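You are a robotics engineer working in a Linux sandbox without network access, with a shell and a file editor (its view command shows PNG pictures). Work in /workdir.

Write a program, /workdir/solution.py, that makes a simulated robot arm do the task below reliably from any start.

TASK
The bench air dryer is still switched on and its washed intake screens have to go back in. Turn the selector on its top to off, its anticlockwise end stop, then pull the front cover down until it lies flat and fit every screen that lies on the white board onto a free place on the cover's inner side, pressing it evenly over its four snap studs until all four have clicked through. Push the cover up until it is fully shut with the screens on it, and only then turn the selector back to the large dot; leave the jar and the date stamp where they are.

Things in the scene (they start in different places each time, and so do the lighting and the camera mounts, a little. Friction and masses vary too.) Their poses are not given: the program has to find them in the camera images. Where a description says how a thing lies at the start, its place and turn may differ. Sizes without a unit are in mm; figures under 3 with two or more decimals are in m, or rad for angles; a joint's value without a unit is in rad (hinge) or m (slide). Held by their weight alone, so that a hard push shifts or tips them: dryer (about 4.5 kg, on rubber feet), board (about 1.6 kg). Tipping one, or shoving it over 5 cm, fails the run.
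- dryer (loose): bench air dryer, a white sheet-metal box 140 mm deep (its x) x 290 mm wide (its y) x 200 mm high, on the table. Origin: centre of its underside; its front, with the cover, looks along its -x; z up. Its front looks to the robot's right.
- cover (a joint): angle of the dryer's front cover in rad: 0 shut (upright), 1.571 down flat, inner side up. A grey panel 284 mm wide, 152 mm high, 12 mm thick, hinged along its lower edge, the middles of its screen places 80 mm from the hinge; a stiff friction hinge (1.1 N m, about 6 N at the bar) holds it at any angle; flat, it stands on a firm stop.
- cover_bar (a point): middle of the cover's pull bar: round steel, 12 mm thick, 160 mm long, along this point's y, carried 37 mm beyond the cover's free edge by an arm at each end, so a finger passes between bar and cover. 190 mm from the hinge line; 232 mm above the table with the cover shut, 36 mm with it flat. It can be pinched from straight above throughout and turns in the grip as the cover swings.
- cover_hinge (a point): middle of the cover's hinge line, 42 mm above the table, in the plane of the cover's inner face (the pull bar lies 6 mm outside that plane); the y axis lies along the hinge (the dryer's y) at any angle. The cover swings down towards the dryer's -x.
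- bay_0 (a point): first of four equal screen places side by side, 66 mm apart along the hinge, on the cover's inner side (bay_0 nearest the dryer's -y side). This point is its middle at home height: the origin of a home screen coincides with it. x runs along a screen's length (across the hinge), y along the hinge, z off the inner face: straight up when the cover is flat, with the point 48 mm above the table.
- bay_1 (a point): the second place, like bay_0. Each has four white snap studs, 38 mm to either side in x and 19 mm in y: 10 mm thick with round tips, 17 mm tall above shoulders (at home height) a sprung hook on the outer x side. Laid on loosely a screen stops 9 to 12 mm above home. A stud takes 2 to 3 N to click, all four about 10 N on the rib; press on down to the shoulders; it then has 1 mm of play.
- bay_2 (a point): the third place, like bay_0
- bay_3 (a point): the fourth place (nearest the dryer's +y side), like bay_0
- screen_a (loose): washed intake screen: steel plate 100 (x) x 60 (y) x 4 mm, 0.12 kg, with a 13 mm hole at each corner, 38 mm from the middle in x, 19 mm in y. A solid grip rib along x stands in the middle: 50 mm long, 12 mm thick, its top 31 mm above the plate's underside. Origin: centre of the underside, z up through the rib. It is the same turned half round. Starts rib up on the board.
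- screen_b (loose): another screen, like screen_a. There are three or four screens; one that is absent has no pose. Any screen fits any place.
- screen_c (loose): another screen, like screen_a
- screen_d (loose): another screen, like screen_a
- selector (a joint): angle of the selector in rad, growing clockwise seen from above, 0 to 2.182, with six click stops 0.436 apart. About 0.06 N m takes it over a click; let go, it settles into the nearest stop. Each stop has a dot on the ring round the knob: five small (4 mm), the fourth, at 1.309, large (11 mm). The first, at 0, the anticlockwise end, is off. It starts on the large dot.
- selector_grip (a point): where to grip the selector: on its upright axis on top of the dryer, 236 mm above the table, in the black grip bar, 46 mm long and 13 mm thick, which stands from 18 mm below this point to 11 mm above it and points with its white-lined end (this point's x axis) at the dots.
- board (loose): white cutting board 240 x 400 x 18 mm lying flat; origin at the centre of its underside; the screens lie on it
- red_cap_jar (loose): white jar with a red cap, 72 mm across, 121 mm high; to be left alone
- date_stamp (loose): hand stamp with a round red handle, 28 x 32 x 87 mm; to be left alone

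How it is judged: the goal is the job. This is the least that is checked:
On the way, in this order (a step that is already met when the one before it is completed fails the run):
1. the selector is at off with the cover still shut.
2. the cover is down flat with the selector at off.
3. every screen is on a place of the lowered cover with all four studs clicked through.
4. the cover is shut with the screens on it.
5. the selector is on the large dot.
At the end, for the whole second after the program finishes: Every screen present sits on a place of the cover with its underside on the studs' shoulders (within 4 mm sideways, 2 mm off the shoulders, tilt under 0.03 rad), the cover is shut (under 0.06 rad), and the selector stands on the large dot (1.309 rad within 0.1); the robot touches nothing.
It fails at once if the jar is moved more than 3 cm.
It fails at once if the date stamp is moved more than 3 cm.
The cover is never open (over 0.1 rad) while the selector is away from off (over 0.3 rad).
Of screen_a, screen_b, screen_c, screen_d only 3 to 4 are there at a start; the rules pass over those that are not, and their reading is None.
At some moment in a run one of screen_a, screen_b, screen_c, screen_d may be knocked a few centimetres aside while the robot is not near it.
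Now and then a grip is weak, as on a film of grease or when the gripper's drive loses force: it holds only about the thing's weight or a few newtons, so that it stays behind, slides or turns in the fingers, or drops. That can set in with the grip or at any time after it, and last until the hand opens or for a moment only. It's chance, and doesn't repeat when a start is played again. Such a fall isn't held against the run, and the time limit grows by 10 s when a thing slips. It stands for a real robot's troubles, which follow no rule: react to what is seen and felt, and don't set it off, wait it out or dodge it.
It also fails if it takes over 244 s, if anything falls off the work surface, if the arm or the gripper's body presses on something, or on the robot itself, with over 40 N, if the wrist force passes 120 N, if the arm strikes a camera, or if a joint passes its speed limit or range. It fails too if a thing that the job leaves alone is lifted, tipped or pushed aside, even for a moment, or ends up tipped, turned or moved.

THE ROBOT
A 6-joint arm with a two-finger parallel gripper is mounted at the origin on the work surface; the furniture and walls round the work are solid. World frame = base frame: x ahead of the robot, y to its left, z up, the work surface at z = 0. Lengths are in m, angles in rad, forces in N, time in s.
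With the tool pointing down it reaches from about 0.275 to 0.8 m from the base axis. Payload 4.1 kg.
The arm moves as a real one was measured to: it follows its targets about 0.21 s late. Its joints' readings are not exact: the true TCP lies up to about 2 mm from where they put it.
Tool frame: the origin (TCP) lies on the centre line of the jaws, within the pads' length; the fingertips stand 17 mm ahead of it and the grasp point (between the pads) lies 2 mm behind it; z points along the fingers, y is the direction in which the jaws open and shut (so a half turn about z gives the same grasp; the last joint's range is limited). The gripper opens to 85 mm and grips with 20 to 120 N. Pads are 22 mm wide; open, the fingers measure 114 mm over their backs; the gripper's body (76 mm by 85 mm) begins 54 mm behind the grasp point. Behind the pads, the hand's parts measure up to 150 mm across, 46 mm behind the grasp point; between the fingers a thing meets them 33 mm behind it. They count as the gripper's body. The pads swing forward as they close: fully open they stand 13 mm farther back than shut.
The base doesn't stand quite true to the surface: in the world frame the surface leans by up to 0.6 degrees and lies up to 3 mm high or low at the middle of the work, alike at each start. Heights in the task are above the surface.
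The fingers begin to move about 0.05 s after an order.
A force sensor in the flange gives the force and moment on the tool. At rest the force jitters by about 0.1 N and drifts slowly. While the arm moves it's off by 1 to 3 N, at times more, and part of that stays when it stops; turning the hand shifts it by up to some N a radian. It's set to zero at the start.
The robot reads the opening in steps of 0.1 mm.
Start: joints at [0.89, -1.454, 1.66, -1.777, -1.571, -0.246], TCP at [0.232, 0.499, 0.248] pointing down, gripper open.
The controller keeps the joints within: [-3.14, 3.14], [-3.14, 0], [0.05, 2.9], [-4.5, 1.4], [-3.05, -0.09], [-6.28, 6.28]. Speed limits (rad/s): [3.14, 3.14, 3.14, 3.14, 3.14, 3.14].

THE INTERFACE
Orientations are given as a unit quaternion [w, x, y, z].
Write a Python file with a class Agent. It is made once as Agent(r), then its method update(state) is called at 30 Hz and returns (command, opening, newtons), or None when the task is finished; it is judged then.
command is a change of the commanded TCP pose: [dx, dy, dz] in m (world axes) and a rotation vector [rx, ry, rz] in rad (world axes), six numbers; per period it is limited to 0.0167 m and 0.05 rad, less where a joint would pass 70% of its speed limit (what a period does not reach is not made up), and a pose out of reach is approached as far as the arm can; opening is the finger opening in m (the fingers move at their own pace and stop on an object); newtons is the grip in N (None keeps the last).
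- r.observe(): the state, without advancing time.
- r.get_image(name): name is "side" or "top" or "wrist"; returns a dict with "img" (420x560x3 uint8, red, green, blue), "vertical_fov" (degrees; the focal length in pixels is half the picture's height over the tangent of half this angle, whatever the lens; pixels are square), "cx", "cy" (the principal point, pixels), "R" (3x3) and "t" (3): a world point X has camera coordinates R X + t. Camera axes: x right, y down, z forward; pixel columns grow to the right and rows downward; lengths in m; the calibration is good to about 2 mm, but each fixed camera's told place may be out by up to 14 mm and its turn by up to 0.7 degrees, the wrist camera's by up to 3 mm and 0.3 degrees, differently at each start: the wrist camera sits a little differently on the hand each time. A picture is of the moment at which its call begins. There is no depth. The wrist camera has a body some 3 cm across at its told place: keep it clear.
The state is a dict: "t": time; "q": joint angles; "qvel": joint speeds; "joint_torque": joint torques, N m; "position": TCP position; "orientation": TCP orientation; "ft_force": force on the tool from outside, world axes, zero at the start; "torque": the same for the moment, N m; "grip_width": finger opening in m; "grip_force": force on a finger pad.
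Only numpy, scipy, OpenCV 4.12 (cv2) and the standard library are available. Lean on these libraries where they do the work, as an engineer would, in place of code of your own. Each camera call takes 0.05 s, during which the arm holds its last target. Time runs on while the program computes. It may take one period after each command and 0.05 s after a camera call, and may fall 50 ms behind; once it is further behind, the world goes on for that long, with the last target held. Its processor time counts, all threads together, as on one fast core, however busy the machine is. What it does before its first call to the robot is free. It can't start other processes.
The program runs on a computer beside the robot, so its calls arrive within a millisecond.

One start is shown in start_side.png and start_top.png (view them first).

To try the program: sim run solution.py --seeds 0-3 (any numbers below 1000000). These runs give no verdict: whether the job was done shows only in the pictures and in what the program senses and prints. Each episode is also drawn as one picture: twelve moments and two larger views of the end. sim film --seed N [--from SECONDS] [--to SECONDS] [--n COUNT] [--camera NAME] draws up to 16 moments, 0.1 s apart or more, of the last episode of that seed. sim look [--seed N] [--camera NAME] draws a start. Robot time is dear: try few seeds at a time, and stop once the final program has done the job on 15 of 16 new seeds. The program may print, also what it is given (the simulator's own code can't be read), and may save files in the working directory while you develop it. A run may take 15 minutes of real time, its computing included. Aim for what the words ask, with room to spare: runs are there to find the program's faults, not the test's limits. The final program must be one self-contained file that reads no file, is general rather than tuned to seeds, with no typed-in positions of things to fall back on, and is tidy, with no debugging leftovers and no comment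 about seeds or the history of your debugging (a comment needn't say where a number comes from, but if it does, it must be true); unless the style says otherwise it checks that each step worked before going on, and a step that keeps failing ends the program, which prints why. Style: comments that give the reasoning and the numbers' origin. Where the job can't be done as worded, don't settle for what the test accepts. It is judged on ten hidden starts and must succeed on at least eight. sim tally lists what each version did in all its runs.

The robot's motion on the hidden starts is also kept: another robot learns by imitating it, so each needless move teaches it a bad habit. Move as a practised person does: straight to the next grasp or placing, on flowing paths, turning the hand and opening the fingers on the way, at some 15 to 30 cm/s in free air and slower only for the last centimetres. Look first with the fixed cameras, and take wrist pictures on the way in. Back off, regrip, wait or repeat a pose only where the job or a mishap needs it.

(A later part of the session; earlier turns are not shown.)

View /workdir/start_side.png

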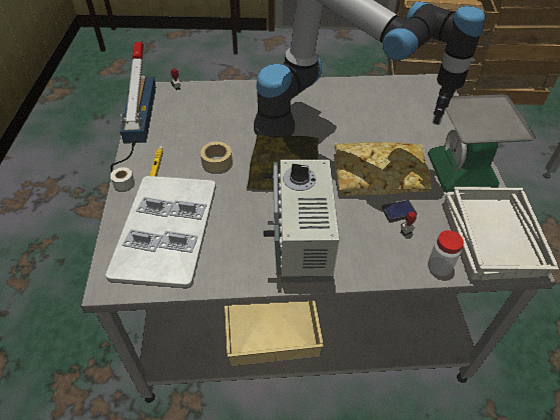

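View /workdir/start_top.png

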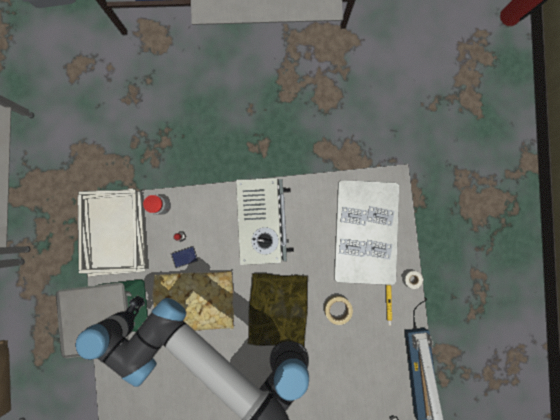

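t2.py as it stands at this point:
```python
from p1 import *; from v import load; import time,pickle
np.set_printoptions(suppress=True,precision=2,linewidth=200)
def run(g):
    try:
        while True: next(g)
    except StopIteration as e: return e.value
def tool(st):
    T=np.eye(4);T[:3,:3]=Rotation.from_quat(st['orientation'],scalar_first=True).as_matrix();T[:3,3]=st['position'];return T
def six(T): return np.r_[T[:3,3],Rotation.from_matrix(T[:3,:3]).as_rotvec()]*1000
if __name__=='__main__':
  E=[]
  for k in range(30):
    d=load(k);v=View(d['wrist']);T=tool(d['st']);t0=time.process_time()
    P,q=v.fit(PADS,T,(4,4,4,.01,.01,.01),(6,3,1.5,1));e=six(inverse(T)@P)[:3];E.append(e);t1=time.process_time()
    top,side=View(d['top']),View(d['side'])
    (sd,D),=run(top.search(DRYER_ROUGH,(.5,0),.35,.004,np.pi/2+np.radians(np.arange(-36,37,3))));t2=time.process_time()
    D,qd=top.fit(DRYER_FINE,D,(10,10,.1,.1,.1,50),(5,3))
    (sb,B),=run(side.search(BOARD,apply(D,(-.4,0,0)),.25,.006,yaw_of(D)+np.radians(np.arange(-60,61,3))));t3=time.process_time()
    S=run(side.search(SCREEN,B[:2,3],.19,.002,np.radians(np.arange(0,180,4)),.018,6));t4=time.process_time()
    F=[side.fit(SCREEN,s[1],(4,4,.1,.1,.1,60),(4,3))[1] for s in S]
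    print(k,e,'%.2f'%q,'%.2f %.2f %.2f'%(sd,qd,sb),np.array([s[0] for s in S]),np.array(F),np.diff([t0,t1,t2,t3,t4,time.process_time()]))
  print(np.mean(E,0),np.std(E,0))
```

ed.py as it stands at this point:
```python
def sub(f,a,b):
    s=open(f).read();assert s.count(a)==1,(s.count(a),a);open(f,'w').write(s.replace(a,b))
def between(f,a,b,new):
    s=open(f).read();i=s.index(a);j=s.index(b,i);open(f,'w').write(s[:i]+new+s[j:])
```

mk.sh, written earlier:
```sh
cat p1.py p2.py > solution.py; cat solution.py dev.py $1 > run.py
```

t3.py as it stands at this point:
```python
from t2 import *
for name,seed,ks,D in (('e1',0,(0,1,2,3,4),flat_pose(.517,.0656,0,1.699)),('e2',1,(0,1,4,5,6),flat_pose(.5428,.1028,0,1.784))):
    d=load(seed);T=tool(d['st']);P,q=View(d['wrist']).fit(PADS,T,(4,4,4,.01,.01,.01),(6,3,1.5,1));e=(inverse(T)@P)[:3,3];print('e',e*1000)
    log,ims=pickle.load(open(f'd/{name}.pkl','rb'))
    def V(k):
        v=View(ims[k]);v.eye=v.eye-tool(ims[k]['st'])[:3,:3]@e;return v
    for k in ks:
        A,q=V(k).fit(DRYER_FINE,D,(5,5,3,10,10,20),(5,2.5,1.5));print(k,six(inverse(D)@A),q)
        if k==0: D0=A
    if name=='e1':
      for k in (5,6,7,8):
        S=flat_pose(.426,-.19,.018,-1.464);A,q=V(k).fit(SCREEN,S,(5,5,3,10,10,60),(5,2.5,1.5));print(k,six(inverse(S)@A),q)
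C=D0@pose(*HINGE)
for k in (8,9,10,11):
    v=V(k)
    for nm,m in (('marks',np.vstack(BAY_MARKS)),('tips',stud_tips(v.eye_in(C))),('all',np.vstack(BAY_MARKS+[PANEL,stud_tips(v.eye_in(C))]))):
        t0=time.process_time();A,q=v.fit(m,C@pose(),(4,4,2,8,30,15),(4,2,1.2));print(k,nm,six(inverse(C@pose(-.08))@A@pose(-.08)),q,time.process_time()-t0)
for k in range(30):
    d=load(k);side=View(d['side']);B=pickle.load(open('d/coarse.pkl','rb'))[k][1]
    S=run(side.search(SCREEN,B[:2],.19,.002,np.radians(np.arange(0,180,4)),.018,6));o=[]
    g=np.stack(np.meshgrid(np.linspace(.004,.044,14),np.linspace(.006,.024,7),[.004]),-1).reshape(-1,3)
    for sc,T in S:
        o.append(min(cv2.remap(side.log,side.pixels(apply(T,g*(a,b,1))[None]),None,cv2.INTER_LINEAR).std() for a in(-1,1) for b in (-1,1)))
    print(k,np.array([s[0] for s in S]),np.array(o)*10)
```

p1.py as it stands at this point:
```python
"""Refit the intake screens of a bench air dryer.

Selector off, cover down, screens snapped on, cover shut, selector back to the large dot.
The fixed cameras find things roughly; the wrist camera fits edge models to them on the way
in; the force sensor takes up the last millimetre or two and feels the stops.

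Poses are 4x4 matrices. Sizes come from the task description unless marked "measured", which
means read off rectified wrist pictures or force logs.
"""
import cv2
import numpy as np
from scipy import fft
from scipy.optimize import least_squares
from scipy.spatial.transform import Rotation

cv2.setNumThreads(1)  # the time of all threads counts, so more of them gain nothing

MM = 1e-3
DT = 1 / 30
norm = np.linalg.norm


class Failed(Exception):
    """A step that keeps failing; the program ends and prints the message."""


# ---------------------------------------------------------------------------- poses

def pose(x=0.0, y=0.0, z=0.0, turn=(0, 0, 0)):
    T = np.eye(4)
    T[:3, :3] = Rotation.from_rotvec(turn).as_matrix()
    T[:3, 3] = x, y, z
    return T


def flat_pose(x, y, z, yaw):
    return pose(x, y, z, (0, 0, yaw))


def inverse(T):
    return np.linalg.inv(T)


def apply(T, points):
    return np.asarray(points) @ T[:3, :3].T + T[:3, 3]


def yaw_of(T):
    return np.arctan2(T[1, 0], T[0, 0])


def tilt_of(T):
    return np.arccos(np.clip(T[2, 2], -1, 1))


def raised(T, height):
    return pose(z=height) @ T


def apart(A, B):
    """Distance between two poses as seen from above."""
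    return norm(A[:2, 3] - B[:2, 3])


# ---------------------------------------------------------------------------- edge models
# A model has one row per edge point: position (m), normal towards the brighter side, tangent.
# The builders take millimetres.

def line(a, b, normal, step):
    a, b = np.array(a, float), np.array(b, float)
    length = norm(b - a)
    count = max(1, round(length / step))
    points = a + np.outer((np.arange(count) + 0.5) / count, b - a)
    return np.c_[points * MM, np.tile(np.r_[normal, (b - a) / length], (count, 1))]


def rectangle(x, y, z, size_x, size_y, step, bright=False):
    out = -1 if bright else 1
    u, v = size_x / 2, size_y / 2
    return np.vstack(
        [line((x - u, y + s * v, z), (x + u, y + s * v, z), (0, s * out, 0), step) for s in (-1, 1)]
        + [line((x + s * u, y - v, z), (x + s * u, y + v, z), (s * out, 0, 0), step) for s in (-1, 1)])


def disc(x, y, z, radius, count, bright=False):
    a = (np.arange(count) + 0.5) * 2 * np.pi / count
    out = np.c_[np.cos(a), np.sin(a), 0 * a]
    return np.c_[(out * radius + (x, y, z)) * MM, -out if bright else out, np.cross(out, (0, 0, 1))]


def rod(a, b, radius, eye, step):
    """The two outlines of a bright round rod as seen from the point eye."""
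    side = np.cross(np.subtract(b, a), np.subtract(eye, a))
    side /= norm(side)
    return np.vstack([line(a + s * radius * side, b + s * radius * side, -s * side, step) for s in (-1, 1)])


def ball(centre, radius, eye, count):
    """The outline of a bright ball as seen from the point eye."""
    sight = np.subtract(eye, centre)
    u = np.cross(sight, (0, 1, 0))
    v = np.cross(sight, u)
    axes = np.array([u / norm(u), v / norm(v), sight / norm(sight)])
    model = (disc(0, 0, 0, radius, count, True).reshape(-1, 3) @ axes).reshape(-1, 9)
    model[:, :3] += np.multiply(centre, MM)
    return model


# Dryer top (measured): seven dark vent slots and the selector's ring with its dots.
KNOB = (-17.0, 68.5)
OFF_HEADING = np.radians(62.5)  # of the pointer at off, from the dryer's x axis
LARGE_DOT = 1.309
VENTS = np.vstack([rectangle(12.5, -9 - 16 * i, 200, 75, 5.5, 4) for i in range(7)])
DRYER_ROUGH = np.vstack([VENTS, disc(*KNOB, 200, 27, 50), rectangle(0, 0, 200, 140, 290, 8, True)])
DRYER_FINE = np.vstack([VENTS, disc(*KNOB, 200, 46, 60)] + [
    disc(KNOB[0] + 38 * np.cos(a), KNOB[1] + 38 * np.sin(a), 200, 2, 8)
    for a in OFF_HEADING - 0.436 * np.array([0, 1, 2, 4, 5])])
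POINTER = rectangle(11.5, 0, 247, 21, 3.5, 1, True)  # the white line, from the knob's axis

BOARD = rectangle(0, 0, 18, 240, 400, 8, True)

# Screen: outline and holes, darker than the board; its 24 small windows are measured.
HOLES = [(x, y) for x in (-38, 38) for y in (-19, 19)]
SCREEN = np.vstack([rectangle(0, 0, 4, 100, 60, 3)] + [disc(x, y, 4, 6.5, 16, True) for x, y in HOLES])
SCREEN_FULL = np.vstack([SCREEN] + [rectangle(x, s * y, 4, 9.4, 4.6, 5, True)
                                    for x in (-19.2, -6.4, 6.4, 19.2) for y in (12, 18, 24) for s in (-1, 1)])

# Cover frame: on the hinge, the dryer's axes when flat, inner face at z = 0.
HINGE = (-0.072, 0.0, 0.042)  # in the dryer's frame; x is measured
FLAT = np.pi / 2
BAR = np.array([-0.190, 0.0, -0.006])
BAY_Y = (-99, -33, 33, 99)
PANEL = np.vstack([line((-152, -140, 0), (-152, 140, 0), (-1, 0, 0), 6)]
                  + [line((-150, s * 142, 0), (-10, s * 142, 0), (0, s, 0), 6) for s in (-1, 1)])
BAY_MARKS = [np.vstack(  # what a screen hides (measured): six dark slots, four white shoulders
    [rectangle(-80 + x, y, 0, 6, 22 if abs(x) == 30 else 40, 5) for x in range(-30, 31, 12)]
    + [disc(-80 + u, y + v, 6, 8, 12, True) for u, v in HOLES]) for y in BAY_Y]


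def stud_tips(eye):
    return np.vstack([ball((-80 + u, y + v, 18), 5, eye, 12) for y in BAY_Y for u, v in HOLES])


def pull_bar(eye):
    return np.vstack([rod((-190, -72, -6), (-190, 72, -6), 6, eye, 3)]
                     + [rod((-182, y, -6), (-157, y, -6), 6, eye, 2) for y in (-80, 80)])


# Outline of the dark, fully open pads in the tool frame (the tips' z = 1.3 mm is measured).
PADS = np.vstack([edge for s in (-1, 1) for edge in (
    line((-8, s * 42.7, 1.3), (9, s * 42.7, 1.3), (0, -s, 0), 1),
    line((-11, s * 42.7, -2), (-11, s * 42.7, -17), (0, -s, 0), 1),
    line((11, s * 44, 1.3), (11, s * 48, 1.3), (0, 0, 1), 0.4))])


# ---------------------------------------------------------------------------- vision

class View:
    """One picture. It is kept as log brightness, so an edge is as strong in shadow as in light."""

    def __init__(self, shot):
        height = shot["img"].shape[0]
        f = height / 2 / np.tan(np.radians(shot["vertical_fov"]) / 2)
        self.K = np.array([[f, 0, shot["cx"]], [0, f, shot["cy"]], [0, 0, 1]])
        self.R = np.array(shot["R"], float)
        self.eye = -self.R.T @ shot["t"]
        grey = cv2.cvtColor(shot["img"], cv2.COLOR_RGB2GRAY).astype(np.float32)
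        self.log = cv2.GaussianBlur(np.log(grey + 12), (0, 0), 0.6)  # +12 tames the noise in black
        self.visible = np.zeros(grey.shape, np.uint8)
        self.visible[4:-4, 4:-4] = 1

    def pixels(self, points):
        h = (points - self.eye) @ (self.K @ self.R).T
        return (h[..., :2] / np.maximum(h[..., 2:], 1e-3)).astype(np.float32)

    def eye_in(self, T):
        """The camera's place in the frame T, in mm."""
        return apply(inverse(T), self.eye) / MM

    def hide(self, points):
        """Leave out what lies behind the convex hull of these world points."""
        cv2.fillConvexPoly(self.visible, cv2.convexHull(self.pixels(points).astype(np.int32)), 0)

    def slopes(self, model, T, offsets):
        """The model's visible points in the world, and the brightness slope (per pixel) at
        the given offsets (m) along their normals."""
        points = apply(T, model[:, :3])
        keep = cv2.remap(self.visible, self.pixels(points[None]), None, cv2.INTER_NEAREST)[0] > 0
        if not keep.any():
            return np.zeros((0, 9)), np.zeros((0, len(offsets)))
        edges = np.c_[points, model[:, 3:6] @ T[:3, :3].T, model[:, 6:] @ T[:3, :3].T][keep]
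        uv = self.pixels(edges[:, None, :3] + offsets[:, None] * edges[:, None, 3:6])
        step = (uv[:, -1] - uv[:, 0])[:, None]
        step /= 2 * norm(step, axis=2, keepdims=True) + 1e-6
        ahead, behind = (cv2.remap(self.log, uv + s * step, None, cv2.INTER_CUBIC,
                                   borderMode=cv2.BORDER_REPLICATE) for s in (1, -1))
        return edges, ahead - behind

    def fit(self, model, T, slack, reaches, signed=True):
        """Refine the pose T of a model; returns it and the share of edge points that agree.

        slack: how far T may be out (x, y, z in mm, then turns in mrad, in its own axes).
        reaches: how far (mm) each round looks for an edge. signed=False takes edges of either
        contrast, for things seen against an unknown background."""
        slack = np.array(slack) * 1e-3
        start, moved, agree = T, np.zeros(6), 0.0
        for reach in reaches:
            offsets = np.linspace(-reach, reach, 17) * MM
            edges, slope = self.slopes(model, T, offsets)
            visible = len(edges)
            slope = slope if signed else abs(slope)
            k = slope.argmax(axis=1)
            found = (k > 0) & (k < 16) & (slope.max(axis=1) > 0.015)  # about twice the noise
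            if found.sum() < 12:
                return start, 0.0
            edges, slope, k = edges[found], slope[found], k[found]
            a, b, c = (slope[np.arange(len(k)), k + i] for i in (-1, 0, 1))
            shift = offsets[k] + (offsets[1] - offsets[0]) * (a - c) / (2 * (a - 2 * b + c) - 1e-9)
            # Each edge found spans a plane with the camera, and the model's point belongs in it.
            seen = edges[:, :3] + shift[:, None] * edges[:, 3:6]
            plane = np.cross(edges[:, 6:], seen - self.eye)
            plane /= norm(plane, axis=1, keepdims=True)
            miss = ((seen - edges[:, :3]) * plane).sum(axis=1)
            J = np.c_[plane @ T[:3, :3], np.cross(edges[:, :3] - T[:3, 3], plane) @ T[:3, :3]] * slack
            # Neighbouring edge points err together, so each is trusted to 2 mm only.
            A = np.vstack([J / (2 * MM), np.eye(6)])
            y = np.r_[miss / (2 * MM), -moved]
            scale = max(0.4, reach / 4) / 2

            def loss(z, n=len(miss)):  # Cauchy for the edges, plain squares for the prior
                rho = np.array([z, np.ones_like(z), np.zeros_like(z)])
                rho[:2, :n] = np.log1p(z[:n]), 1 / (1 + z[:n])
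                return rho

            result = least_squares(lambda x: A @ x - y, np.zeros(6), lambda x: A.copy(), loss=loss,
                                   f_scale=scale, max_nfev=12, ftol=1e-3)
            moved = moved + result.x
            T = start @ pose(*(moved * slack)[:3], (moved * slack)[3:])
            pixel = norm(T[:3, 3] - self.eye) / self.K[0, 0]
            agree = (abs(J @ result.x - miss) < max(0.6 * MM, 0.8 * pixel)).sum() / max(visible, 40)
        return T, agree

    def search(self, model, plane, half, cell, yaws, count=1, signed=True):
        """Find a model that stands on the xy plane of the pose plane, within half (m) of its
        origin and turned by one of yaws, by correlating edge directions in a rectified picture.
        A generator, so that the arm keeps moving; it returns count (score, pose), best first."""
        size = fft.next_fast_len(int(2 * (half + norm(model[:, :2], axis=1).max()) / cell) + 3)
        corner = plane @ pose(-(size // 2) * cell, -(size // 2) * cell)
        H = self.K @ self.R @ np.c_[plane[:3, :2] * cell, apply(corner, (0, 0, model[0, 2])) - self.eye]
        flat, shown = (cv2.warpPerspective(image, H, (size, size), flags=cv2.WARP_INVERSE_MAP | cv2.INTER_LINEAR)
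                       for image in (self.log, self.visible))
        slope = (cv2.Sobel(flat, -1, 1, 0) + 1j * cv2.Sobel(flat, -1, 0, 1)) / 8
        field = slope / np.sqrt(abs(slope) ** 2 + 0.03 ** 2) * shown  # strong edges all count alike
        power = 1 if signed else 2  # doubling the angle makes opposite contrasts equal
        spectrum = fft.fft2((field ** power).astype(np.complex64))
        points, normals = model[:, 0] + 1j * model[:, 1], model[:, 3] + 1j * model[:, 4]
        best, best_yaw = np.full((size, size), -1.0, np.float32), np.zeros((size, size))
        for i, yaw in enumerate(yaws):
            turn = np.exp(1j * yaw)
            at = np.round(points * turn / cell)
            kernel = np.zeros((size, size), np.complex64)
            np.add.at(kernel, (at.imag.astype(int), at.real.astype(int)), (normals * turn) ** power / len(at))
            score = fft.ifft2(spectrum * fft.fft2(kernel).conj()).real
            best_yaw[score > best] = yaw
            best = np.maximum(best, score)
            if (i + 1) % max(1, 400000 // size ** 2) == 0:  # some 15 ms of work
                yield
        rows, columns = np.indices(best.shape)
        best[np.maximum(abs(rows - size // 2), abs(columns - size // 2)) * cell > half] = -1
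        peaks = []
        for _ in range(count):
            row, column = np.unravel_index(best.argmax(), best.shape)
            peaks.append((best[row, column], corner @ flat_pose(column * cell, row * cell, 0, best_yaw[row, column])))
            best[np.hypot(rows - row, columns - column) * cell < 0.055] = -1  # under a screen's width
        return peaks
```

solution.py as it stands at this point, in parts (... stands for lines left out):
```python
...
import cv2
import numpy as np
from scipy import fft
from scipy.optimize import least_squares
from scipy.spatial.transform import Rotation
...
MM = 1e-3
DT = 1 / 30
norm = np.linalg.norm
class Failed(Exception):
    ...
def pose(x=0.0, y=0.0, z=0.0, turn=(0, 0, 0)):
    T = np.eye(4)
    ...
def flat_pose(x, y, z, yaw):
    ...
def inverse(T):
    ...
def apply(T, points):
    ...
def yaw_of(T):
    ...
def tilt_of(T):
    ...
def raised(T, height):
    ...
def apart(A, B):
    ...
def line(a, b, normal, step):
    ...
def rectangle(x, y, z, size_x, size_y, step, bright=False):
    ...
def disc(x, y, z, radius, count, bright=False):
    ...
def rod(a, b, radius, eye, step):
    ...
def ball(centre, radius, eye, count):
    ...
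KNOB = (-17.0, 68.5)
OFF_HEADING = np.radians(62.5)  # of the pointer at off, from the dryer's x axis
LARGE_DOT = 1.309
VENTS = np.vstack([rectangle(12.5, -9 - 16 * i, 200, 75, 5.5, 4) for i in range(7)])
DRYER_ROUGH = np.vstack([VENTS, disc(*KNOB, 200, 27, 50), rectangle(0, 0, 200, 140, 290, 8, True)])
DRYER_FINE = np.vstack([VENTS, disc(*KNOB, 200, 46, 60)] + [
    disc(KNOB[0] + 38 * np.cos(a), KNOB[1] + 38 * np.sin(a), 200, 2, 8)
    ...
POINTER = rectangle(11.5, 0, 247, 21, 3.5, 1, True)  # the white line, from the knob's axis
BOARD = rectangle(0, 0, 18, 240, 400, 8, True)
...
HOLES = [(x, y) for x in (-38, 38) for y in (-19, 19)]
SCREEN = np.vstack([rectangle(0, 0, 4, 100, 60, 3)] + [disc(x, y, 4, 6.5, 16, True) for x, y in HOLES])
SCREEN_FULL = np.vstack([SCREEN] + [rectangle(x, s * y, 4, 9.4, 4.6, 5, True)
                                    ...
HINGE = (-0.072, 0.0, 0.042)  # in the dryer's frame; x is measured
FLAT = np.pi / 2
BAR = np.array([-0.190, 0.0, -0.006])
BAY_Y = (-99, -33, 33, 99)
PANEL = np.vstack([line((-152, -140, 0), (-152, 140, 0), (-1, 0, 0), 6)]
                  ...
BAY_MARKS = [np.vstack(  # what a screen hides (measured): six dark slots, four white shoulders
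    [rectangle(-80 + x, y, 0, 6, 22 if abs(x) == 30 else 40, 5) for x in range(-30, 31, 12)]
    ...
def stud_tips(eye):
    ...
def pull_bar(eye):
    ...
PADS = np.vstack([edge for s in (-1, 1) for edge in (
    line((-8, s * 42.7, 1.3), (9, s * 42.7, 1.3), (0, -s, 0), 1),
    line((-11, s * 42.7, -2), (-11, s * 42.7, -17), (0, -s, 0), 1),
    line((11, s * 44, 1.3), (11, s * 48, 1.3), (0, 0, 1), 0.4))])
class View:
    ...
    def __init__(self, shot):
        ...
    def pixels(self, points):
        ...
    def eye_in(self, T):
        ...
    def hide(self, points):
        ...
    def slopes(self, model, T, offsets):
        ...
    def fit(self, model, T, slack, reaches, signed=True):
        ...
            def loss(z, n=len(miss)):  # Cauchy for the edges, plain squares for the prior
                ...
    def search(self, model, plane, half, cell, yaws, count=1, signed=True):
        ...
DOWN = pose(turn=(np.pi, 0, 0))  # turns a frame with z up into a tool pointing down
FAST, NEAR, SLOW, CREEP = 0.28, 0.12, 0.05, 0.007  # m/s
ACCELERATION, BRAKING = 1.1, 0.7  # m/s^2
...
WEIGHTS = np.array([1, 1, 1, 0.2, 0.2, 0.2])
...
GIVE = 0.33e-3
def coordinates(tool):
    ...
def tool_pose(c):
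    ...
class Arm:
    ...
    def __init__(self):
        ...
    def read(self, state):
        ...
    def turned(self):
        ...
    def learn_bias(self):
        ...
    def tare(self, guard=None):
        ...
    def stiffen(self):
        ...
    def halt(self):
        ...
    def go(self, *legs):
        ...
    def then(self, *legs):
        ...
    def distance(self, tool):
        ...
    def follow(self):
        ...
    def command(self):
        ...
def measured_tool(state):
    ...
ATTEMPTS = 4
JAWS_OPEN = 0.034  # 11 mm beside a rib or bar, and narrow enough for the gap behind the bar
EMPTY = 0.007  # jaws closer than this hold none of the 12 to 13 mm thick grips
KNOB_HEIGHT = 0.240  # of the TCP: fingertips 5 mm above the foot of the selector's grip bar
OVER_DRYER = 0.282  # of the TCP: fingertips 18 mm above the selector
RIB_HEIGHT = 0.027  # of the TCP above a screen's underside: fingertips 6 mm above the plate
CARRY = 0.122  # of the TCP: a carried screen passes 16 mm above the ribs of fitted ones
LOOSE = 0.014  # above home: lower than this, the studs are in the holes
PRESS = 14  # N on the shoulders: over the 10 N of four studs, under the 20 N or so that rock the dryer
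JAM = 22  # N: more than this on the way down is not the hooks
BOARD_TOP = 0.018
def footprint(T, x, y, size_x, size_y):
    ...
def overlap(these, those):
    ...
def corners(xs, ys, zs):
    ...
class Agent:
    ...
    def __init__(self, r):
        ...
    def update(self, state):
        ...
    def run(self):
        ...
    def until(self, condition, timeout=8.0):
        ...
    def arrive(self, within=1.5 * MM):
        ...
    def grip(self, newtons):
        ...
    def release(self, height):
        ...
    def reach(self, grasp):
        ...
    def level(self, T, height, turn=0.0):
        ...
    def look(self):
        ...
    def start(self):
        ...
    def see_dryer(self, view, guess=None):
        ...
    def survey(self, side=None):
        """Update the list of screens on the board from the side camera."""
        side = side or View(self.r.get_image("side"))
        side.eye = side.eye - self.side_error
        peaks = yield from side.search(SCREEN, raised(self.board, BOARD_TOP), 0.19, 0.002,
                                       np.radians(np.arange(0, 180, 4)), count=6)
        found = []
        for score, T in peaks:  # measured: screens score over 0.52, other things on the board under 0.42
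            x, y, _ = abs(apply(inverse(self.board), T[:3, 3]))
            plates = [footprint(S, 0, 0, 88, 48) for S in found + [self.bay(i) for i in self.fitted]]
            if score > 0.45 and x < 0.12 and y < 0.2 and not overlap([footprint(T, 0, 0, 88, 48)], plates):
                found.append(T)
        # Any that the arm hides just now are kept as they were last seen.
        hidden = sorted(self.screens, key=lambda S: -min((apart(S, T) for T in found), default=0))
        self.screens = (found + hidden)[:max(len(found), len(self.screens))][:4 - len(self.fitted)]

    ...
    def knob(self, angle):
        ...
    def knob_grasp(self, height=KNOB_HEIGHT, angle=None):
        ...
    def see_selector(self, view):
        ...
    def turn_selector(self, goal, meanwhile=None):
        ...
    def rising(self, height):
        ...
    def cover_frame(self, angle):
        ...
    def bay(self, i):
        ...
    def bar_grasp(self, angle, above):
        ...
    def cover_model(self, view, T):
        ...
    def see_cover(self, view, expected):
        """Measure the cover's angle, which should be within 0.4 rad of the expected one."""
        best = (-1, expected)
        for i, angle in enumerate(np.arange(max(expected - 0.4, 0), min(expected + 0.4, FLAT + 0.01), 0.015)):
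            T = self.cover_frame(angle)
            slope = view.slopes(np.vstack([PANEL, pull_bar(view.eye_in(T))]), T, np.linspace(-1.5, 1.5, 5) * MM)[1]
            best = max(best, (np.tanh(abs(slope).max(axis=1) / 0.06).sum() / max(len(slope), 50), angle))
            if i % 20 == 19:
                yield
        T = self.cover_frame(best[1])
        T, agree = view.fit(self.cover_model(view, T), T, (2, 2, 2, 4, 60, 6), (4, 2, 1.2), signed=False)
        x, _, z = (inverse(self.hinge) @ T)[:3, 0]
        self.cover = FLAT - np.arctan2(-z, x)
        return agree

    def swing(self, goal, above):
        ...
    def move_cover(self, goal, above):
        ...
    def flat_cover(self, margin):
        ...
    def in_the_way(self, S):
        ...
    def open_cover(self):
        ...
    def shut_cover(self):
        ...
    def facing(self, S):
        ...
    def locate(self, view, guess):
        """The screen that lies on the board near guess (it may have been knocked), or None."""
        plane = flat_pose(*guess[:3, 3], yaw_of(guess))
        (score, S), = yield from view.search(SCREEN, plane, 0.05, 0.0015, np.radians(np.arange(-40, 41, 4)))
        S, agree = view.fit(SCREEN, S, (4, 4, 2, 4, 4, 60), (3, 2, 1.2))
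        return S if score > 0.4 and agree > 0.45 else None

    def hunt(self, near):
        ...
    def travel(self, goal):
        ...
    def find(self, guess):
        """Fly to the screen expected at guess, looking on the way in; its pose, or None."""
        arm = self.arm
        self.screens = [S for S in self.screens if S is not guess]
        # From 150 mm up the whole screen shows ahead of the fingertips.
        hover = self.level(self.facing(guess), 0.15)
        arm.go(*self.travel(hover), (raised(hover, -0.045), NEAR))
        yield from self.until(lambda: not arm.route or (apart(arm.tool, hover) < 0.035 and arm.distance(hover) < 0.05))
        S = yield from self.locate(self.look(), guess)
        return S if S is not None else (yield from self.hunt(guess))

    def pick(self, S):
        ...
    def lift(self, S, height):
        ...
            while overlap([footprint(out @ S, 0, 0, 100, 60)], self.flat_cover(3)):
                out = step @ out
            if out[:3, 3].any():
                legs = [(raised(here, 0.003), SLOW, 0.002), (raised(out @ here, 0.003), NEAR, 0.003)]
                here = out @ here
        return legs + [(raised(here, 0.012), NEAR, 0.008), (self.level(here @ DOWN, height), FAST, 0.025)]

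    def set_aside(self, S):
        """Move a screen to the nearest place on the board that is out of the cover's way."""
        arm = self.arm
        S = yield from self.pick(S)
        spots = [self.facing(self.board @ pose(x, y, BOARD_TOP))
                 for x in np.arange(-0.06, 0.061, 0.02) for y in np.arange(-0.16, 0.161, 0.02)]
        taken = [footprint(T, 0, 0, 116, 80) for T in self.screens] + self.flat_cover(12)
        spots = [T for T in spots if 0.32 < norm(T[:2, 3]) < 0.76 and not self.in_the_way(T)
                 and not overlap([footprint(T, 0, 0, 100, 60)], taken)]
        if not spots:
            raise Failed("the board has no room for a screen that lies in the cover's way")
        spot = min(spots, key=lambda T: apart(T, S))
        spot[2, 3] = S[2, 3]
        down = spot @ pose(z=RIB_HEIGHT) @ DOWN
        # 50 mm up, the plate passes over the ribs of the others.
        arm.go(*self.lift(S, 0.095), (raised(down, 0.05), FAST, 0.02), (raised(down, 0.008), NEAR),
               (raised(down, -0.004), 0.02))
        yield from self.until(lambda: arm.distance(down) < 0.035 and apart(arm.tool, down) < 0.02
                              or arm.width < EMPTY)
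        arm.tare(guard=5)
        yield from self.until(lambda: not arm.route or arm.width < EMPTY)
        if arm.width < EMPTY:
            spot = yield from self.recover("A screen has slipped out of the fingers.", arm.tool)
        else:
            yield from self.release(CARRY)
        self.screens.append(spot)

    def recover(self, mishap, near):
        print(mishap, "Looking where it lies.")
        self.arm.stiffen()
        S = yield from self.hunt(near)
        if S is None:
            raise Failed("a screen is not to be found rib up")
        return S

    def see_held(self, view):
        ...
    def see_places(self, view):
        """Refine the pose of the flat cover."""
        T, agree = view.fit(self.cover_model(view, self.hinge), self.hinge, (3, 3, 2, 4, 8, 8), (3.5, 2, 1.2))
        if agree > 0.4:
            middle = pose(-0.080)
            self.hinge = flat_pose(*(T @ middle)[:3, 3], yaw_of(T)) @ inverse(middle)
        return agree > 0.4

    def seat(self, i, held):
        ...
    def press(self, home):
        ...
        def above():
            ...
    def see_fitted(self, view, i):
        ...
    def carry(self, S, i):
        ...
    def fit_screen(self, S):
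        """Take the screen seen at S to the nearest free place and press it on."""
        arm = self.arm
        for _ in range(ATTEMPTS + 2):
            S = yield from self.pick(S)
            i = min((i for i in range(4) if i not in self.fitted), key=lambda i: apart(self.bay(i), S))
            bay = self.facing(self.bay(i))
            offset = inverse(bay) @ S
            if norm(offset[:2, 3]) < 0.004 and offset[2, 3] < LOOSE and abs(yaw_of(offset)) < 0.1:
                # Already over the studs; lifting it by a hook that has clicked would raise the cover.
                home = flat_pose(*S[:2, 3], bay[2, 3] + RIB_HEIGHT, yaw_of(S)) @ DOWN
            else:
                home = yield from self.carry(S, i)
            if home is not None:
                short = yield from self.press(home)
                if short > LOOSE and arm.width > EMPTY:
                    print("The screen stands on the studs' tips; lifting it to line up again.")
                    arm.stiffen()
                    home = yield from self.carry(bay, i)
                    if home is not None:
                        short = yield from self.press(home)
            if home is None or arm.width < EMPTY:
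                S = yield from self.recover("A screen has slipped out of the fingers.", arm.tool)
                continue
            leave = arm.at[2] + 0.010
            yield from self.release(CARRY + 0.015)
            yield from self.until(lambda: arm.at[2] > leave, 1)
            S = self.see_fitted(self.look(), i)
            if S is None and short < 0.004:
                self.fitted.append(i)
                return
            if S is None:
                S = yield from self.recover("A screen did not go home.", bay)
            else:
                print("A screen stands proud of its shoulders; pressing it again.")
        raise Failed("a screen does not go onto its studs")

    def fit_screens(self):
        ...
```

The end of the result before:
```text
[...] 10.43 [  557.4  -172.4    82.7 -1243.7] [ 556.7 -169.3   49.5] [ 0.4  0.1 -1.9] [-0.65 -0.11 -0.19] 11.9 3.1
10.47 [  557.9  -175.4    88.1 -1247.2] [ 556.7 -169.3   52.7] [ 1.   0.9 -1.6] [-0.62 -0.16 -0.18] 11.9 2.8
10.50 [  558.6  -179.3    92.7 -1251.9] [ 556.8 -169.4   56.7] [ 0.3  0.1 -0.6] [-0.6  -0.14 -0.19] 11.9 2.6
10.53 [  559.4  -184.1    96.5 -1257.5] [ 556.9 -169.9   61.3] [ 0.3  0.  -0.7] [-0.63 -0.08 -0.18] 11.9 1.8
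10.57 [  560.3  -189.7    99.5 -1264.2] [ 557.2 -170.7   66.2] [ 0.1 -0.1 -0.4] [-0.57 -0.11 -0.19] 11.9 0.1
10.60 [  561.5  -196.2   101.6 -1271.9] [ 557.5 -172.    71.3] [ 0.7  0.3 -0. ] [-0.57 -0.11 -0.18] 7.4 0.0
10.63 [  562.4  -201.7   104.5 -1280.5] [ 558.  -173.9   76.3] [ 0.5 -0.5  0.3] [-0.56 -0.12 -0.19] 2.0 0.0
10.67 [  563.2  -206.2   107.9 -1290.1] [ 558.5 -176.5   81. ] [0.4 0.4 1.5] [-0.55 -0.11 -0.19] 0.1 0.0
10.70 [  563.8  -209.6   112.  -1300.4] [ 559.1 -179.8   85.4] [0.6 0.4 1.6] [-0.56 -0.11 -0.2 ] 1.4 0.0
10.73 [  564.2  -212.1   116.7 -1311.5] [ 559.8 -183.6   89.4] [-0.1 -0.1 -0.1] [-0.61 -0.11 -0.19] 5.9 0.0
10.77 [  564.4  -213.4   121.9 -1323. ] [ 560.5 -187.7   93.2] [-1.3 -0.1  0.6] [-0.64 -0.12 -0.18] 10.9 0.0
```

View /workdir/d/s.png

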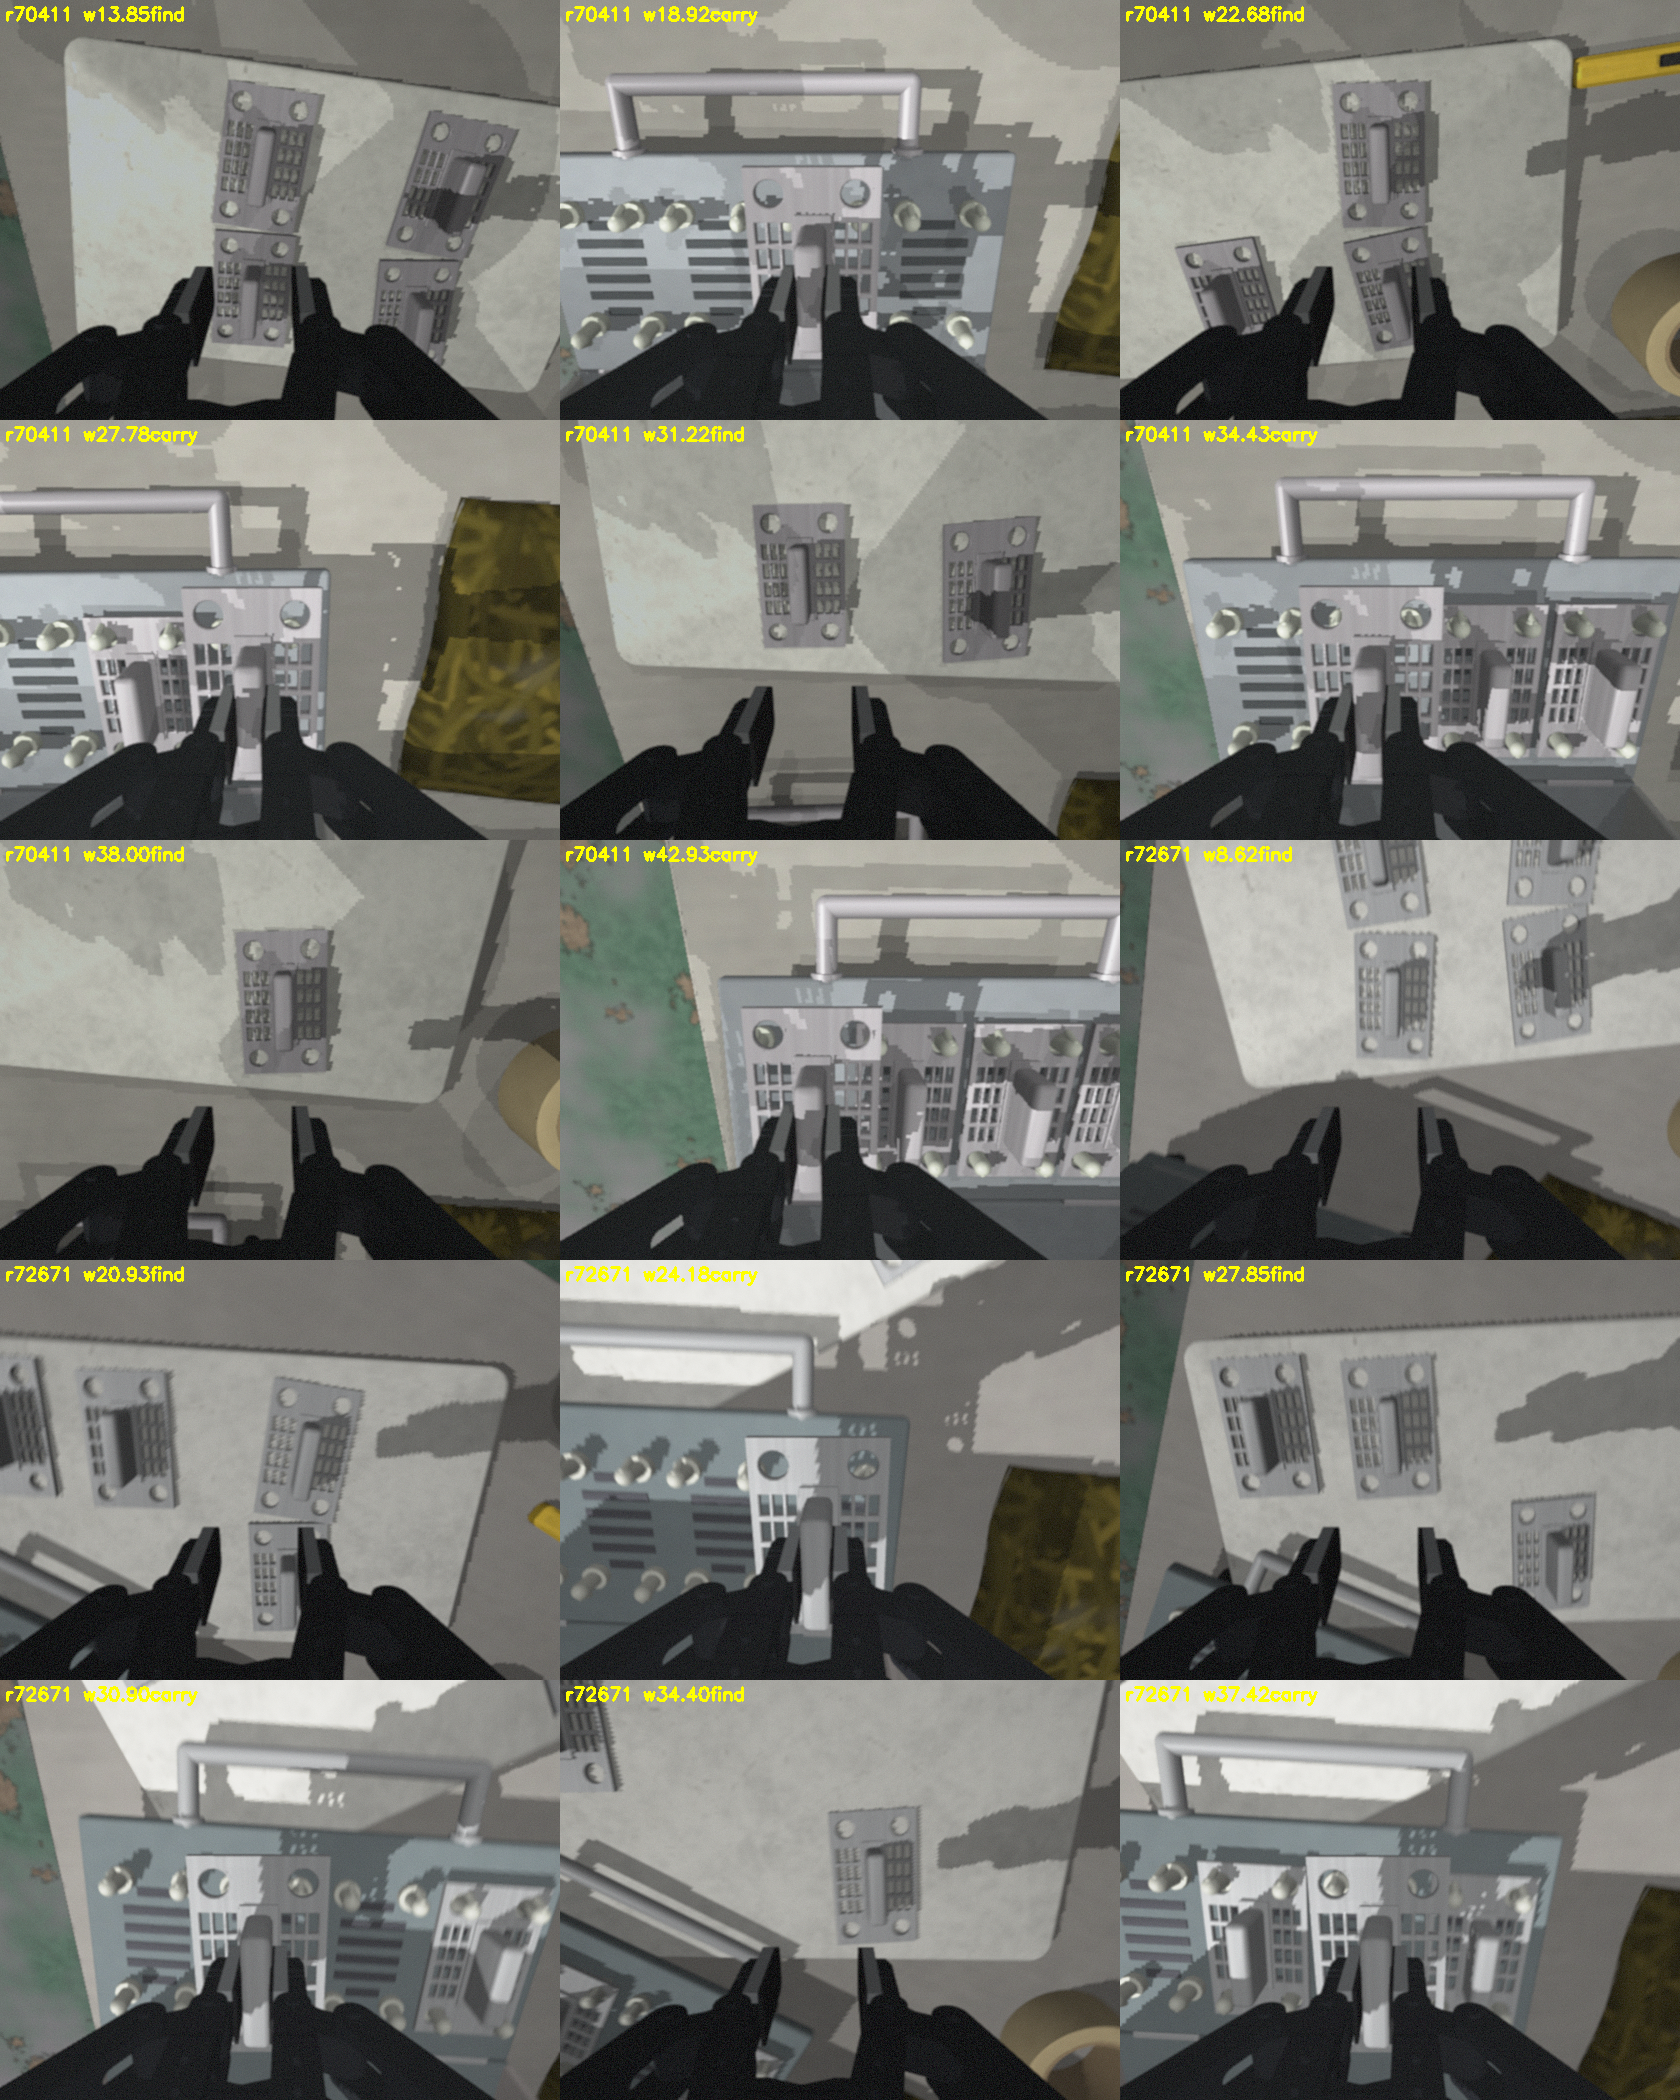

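```bash
cd /workdir; cat > t4.py <<'E'
from t2 import *
import re,sys
from solution import *
def mk(c,k):
    v=View(c);L=np.log(c['img'].astype(np.float32)+12)
    v.log=v.log+k*cv2.GaussianBlur(L[...,1]-(L[...,0]+L[...,2])/2,(0,0),1.0);return v
for key in ('r70411','r72671','r39422','r66691'):
    log,ims=pickle.load(open(f'd/{key}.pkl','rb'));txt=open(f'd/{key}.txt').read()
    P=[np.array(eval(m))/1000 for m in re.findall(r'fit locate (\[.*?\])',txt)]
    for p,c in zip(P,[c for c in ims.values() if c['fn']=='find']):
        o=[]
        for k in (0,2,4):
            v=mk(c,k);pk=run(v.search(SCREEN,flat_pose(*p,yaw_of(tool(c['st']))),.05,.0015,np.radians(np.arange(-40,41,4)),2))
            S,a=v.fit(SCREEN,pk[0][1],(4,4,2,4,4,60),(3,2,1.2));o.append('%.2f (%.2f) %.2f %s'%(pk[0][0],pk[1][0],a,np.round((S[:3,3]-p)*1000,1)))
        print(key,' | '.join(o))
co=pickle.load(open('d/coarse.pkl','rb'))
for s in (8,11,12,15,22,23,24,25,4,6):
    o=[]
    for k in (0,2,4):
        v=mk(load(s)['side'],k);o.append(np.array([p[0] for p in run(v.search(SCREEN,pose(*co[s][1][:2],.018),.19,.002,np.radians(np.arange(0,180,4)),5))]))
    print(s,*o)
E
python3 t4.py
```

```text
r70411 0.54 (0.22) 0.35 [1.3 0.9 0.6] | 0.65 (0.22) 0.52 [3.4 1.  1.1] | 0.74 (0.23) 0.54 [3.3 1.  1.2]
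r70411 0.53 (0.19) 0.38 [-0.1  0.   0.9] | 0.60 (0.20) 0.32 [1.6 0.5 0.1] | 0.70 (0.19) 0.42 [ 3.1 -0.3  0.3]
r70411 0.55 (0.20) 0.48 [1.3 0.5 0.9] | 0.61 (0.21) 0.63 [5.  0.6 0.6] | 0.70 (0.21) 0.70 [5.  0.6 0.6]
r70411 0.63 (0.20) 0.45 [1.3 0.5 1. ] | 0.67 (0.20) 0.47 [1.3 0.6 0.9] | 0.74 (0.19) 0.61 [4.7 0.8 0.9]
r72671 0.77 (0.15) 0.56 [-2.6  2.3  0. ] | 0.79 (0.15) 0.58 [-2.7  2.4 -0. ] | 0.80 (0.16) 0.59 [-2.6  2.4 -0.1]
r72671 0.69 (0.22) 0.47 [-2.9  2.   0.2] | 0.71 (0.22) 0.48 [-2.9  2.1  0.3] | 0.74 (0.21) 0.36 [-2.2  3.1  0.5]
r72671 0.77 (0.18) 0.52 [-2.8  2.1  0.2] | 0.78 (0.19) 0.54 [-2.7  2.1  0. ] | 0.79 (0.19) 0.51 [-2.8  2.1  0. ]
r72671 0.74 (0.16) 0.46 [-2.8  2.2  1.3] | 0.78 (0.17) 0.45 [-2.6  2.6  1.4] | 0.81 (0.17) 0.46 [-2.4  2.7  1.6]
r72671 0.77 (0.14) 0.51 [-2.8  2.1  0.1] | 0.78 (0.15) 0.55 [-2.7  2.1  0. ] | 0.79 (0.17) 0.55 [-2.7  2.1  0. ]
r39422 0.52 (0.21) 0.56 [-2.2  0.8  1.2] | 0.65 (0.23) 0.62 [-2.1  0.9  1.4] | 0.72 (0.24) 0.65 [-2.1  1.   1.4]
r39422 0.48 (0.18) 0.35 [-1.7  1.8  0.7] | 0.52 (0.18) 0.44 [-1.6  1.8  1. ] | 0.55 (0.17) 0.47 [-1.5  1.9  1. ]
r39422 0.50 (0.21) 0.48 [-1.9  1.2  1. ] | 0.65 (0.20) 0.55 [-1.8  1.2  1.1] | 0.72 (0.20) 0.61 [-1.8  1.4  1.4]
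r66691 0.72 (0.22) 0.76 [-1.6  0.4  0.7] | 0.77 (0.23) 0.78 [-1.6  0.4  0.8] | 0.80 (0.23) 0.76 [-1.6  0.4  0.8]
r66691 0.78 (0.19) 0.83 [-1.4  0.7  1.1] | 0.81 (0.18) 0.81 [-1.4  0.7  1. ] | 0.83 (0.18) 0.83 [-1.4  0.8  0.9]
r66691 0.71 (0.20) 0.67 [-1.7  0.3  2. ] | 0.75 (0.20) 0.67 [-1.7  0.3  1.9] | 0.77 (0.20) 0.68 [-1.7  0.3  1.9]
r66691 0.83 (0.21) 0.80 [-1.5  0.3  1.3] | 0.85 (0.23) 0.81 [-1.5  0.3  1.3] | 0.87 (0.24) 0.81 [-1.5  0.3  1.3]
r66691 0.75 (0.18) 0.76 [-1.5  0.6  1. ] | 0.79 (0.19) 0.75 [-1.5  0.6  1. ] | 0.83 (0.20) 0.76 [-1.5  0.6  1. ]
r66691 0.84 (0.20) 0.85 [-1.6  0.6  0.7] | 0.87 (0.19) 0.86 [-1.5  0.6  0.7] | 0.89 (0.20) 0.86 [-1.5  0.6  0.7]
8 [0.62 0.6  0.58 0.33 0.33] [0.65 0.64 0.61 0.33 0.33] [0.68 0.67 0.63 0.33 0.32]
11 [0.75 0.75 0.65 0.63 0.34] [0.78 0.77 0.68 0.65 0.34] [0.8  0.79 0.71 0.67 0.34]
12 [0.79 0.74 0.73 0.69 0.41] [0.74 0.7  0.69 0.65 0.42] [0.69 0.66 0.65 0.61 0.43]
15 [0.66 0.65 0.55 0.39 0.36] [0.66 0.64 0.55 0.39 0.36] [0.65 0.63 0.55 0.39 0.37]
22 [0.7  0.67 0.63 0.34 0.33] [0.68 0.66 0.61 0.35 0.34] [0.67 0.65 0.6  0.37 0.34]
23 [0.64 0.62 0.53 0.36 0.35] [0.66 0.64 0.6  0.36 0.35] [0.69 0.67 0.67 0.37 0.34]
24 [0.72 0.65 0.62 0.38 0.35] [0.73 0.66 0.63 0.37 0.35] [0.74 0.67 0.64 0.37 0.36]
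25 [0.75 0.68 0.65 0.58 0.33] [0.8  0.74 0.72 0.64 0.33] [0.84 0.78 0.77 0.69 0.35]
4 [0.8  0.71 0.68 0.36 0.35] [0.85 0.76 0.74 0.36 0.35] [0.88 0.8  0.78 0.36 0.35]
6 [0.77 0.69 0.66 0.32 0.3 ] [0.8  0.75 0.72 0.33 0.28] [0.82 0.79 0.76 0.3  0.29]
```

```bash
cd /workdir; python3 - <<'E'
from ed import *
between('p1.py','class View:','        height = shot','''class View:
    """One picture. It is kept as log brightness, so an edge is as strong in shadow as in light."""

    def __init__(self, shot):
        self.colour = shot["img"]
''')
sub('p1.py','''    def pixels(self, points):''','''    def tinted(self):
        """A copy in which greenish counts as brighter. The steel is faintly purple and the board
        faintly green, which tells a plate's edge from the fringe of shadow beside it."""
        red, green, blue = cv2.split(np.log(self.colour.astype(np.float32) + 12))
        view = copy.copy(self)
        view.log = self.log + 3 * cv2.GaussianBlur(green - (red + blue) / 2, (0, 0), 1.0)
        return view

    def pixels(self, points):''')
sub('p1.py','import cv2\n','import copy\n\nimport cv2\n')
sub('p2.py','''        side = side or View(self.r.get_image("side"))
''','''        side = (side or View(self.r.get_image("side"))).tinted()
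''')
sub('p2.py','''        plane = flat_pose(*guess[:3, 3], yaw_of(guess))
''','''        view, plane = view.tinted(), flat_pose(*guess[:3, 3], yaw_of(guess))
''')
sub('p2.py','return S if score > 0.4 and agree > 0.45 else None','return S if score > 0.42 and agree > 0.25 else None  # measured: bare board scores under 0.25')
sub('p2.py','''self.hinge, (3, 3, 2, 4, 8, 8), (3.5, 2, 1.2))
        if agree > 0.4:''','''self.hinge, (3, 3, 2, 4, 8, 8), (3.5, 2, 1.2),
                            signed=False)
        if agree > 0.35:''')
sub('p2.py','''@ inverse(middle)
        return agree > 0.4
''','''@ inverse(middle)
''')
sub('p2.py','''        self.cover = FLAT - np.arctan2(-z, x)
        return agree
''','''        self.cover = FLAT - np.arctan2(-z, x)
        if agree > 0.4 and self.cover > 1:
            self.hinge[:2, 3] = T[:2, 3]
''')
between('p2.py','    def set_aside(','    def recover','''    def spare_spot(self, S):
        """The place on the board nearest to the screen at S that is out of the cover's way."""
        spots = [self.facing(self.board @ pose(x, y, BOARD_TOP))
                 for x in np.arange(-0.06, 0.061, 0.02) for y in np.arange(-0.16, 0.161, 0.02)]
        taken = [footprint(T, 0, 0, 116, 80) for T in self.screens] + self.flat_cover(12)
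        for T in sorted(spots, key=lambda T: apart(T, S)):
            if 0.32 < norm(T[:2, 3]) < 0.76 and not overlap([footprint(T, 0, 0, 100, 60)], taken):
                if not self.in_the_way(T):
                    return T
        raise Failed("the board has no room for a screen that lies in the cover's way")

    def set_aside(self, S):
        """Move the screen seen at S along the board, so that the cover can come down."""
        arm = self.arm
        for _ in range(ATTEMPTS):
            S = yield from self.pick(S)
            spot = self.spare_spot(S)
            down = spot @ pose(z=RIB_HEIGHT) @ DOWN
            # 50 mm up, the plate passes over the ribs of the others. The board is hard: meet it at a creep.
            arm.go(*self.lift(S, 0.095), (raised(down, 0.05), FAST, 0.02), (raised(down, 0.012), NEAR),
                   (raised(down, 0.004), 0.03, 0.001), (raised(down, -0.006), CREEP))
            yield from self.until(lambda: arm.width < EMPTY or (len(arm.route) < 5 and arm.distance(down) < 0.04))
            arm.tare(guard=4)
            yield from self.until(lambda: arm.width < EMPTY or not arm.route)
            if arm.width > EMPTY:
                yield from self.release(CARRY)
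                self.screens.append(spot)
                return
            S = yield from self.recover("A screen has slipped out of the fingers.", arm.tool)
        raise Failed("a screen cannot be moved out of the cover's way")

''')
sub('p2.py','''        return S if S is not None else (yield from self.hunt(guess))''','''        if S is None:
            print("A screen is not where it was; looking round.")
            S = yield from self.hunt(guess)
        return S''')
E
cat >> dev.py <<'E'
_sc=_A.see_cover
def _see_cover(s,v,e):
    yield from _sc(s,v,e);_L.append('%.2f COVER expected %.3f seen %.3f'%(_T[0],e,s.cover))
_A.see_cover=_see_cover
E
cat > inj1.py <<'E'
# drop every screen once, at a given distance short of its place
_I=dict(done=set(),until=-1)
def inject(s,st,o,ph):
    n=len(s.fitted);t=st['t']
    if ph.endswith('carry') and n not in _I['done']:
        x=apply(inverse(s.hinge),s.arm.at[:3])[0]
        if 'X' not in _I: _I['X']=np.random.default_rng(int(abs(s.board[0,3])*1e6)).permutation([-.27,-.21,-.165,-.115])
        if x>_I['X'][n] and s.arm.at[2]>.08: _I['done'].add(n);_I['until']=t+.15;print('inject at',round(t,1),round(x,3))
    return (o[0],.025,o[2]) if t<_I['until'] else o
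E
sh mk.sh inj1.py; sim run run.py --seeds 9,12,17,18
```

```text
seed 9: ran (60.68 s)
  peaks (forces smoothed over 0.04 s; joint_speed as a share of its limit): {'wrist_N': 30.28, 'joint_speed': 0.45}
  printed:
    inject at 17.1 -0.261
    A screen has slipped out of the fingers. Looking where it lies.
    inject at 29.4 -0.115
    A screen has slipped out of the fingers. Looking where it lies.
    A screen is not where it was; looking round.
    inject at 41.3 -0.162
    A screen has slipped out of the fingers. Looking where it lies.
    inject at 55.1 -0.207
    A screen has slipped out of the fingers. Looking where it lies.
    Giving up at 59.3 s: a screen is not to be found rib up
    KEY r89488
seed 12: ran (63.22 s)
  peaks (forces smoothed over 0.04 s; joint_speed as a share of its limit): {'wrist_N': 35.18, 'joint_speed': 0.35}
  printed:
    A screen is not where it was; looking round.
    inject at 18.8 -0.111
    A screen is not where it was; looking round.
    inject at 27.2 -0.262
    A screen has slipped out of the fingers. Looking where it lies.
    A screen is not where it was; looking round.
    inject at 42.9 -0.156
    A screen has slipped out of the fingers. Looking where it lies.
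    A screen is not where it was; looking round.
    inject at 57.6 -0.21
    A screen has slipped out of the fingers. Looking where it lies.
    Giving up at 61.8 s: a screen is not to be found rib up
    KEY r15896
seed 17: ran (29.42 s)
  peaks (forces smoothed over 0.04 s; joint_speed as a share of its limit): {'wrist_N': 11.39, 'joint_speed': 0.35}
  printed:
    inject at 23.7 -0.16
    A screen has slipped out of the fingers. Looking where it lies.
    Giving up at 28.0 s: a screen is not to be found rib up
    KEY r31679
seed 18: ran (23.05 s, 0.18 s of it while the program computed)
  peaks (forces smoothed over 0.04 s; joint_speed as a share of its limit): {'wrist_N': 11.91, 'joint_speed': 0.35}
  printed:
    inject at 17.2 -0.16
    A screen has slipped out of the fingers. Looking where it lies.
    Giving up at 21.6 s: a screen is not to be found rib up
    KEY r76828
seed 9 drawn, picture: /workdir/pics/film_53_9.png
seed 12 drawn, picture: /workdir/pics/film_53_12.png
seed 17 drawn, picture: /workdir/pics/film_53_17.png
seed 18 drawn, picture: /workdir/pics/film_53_18.png
4 run
```

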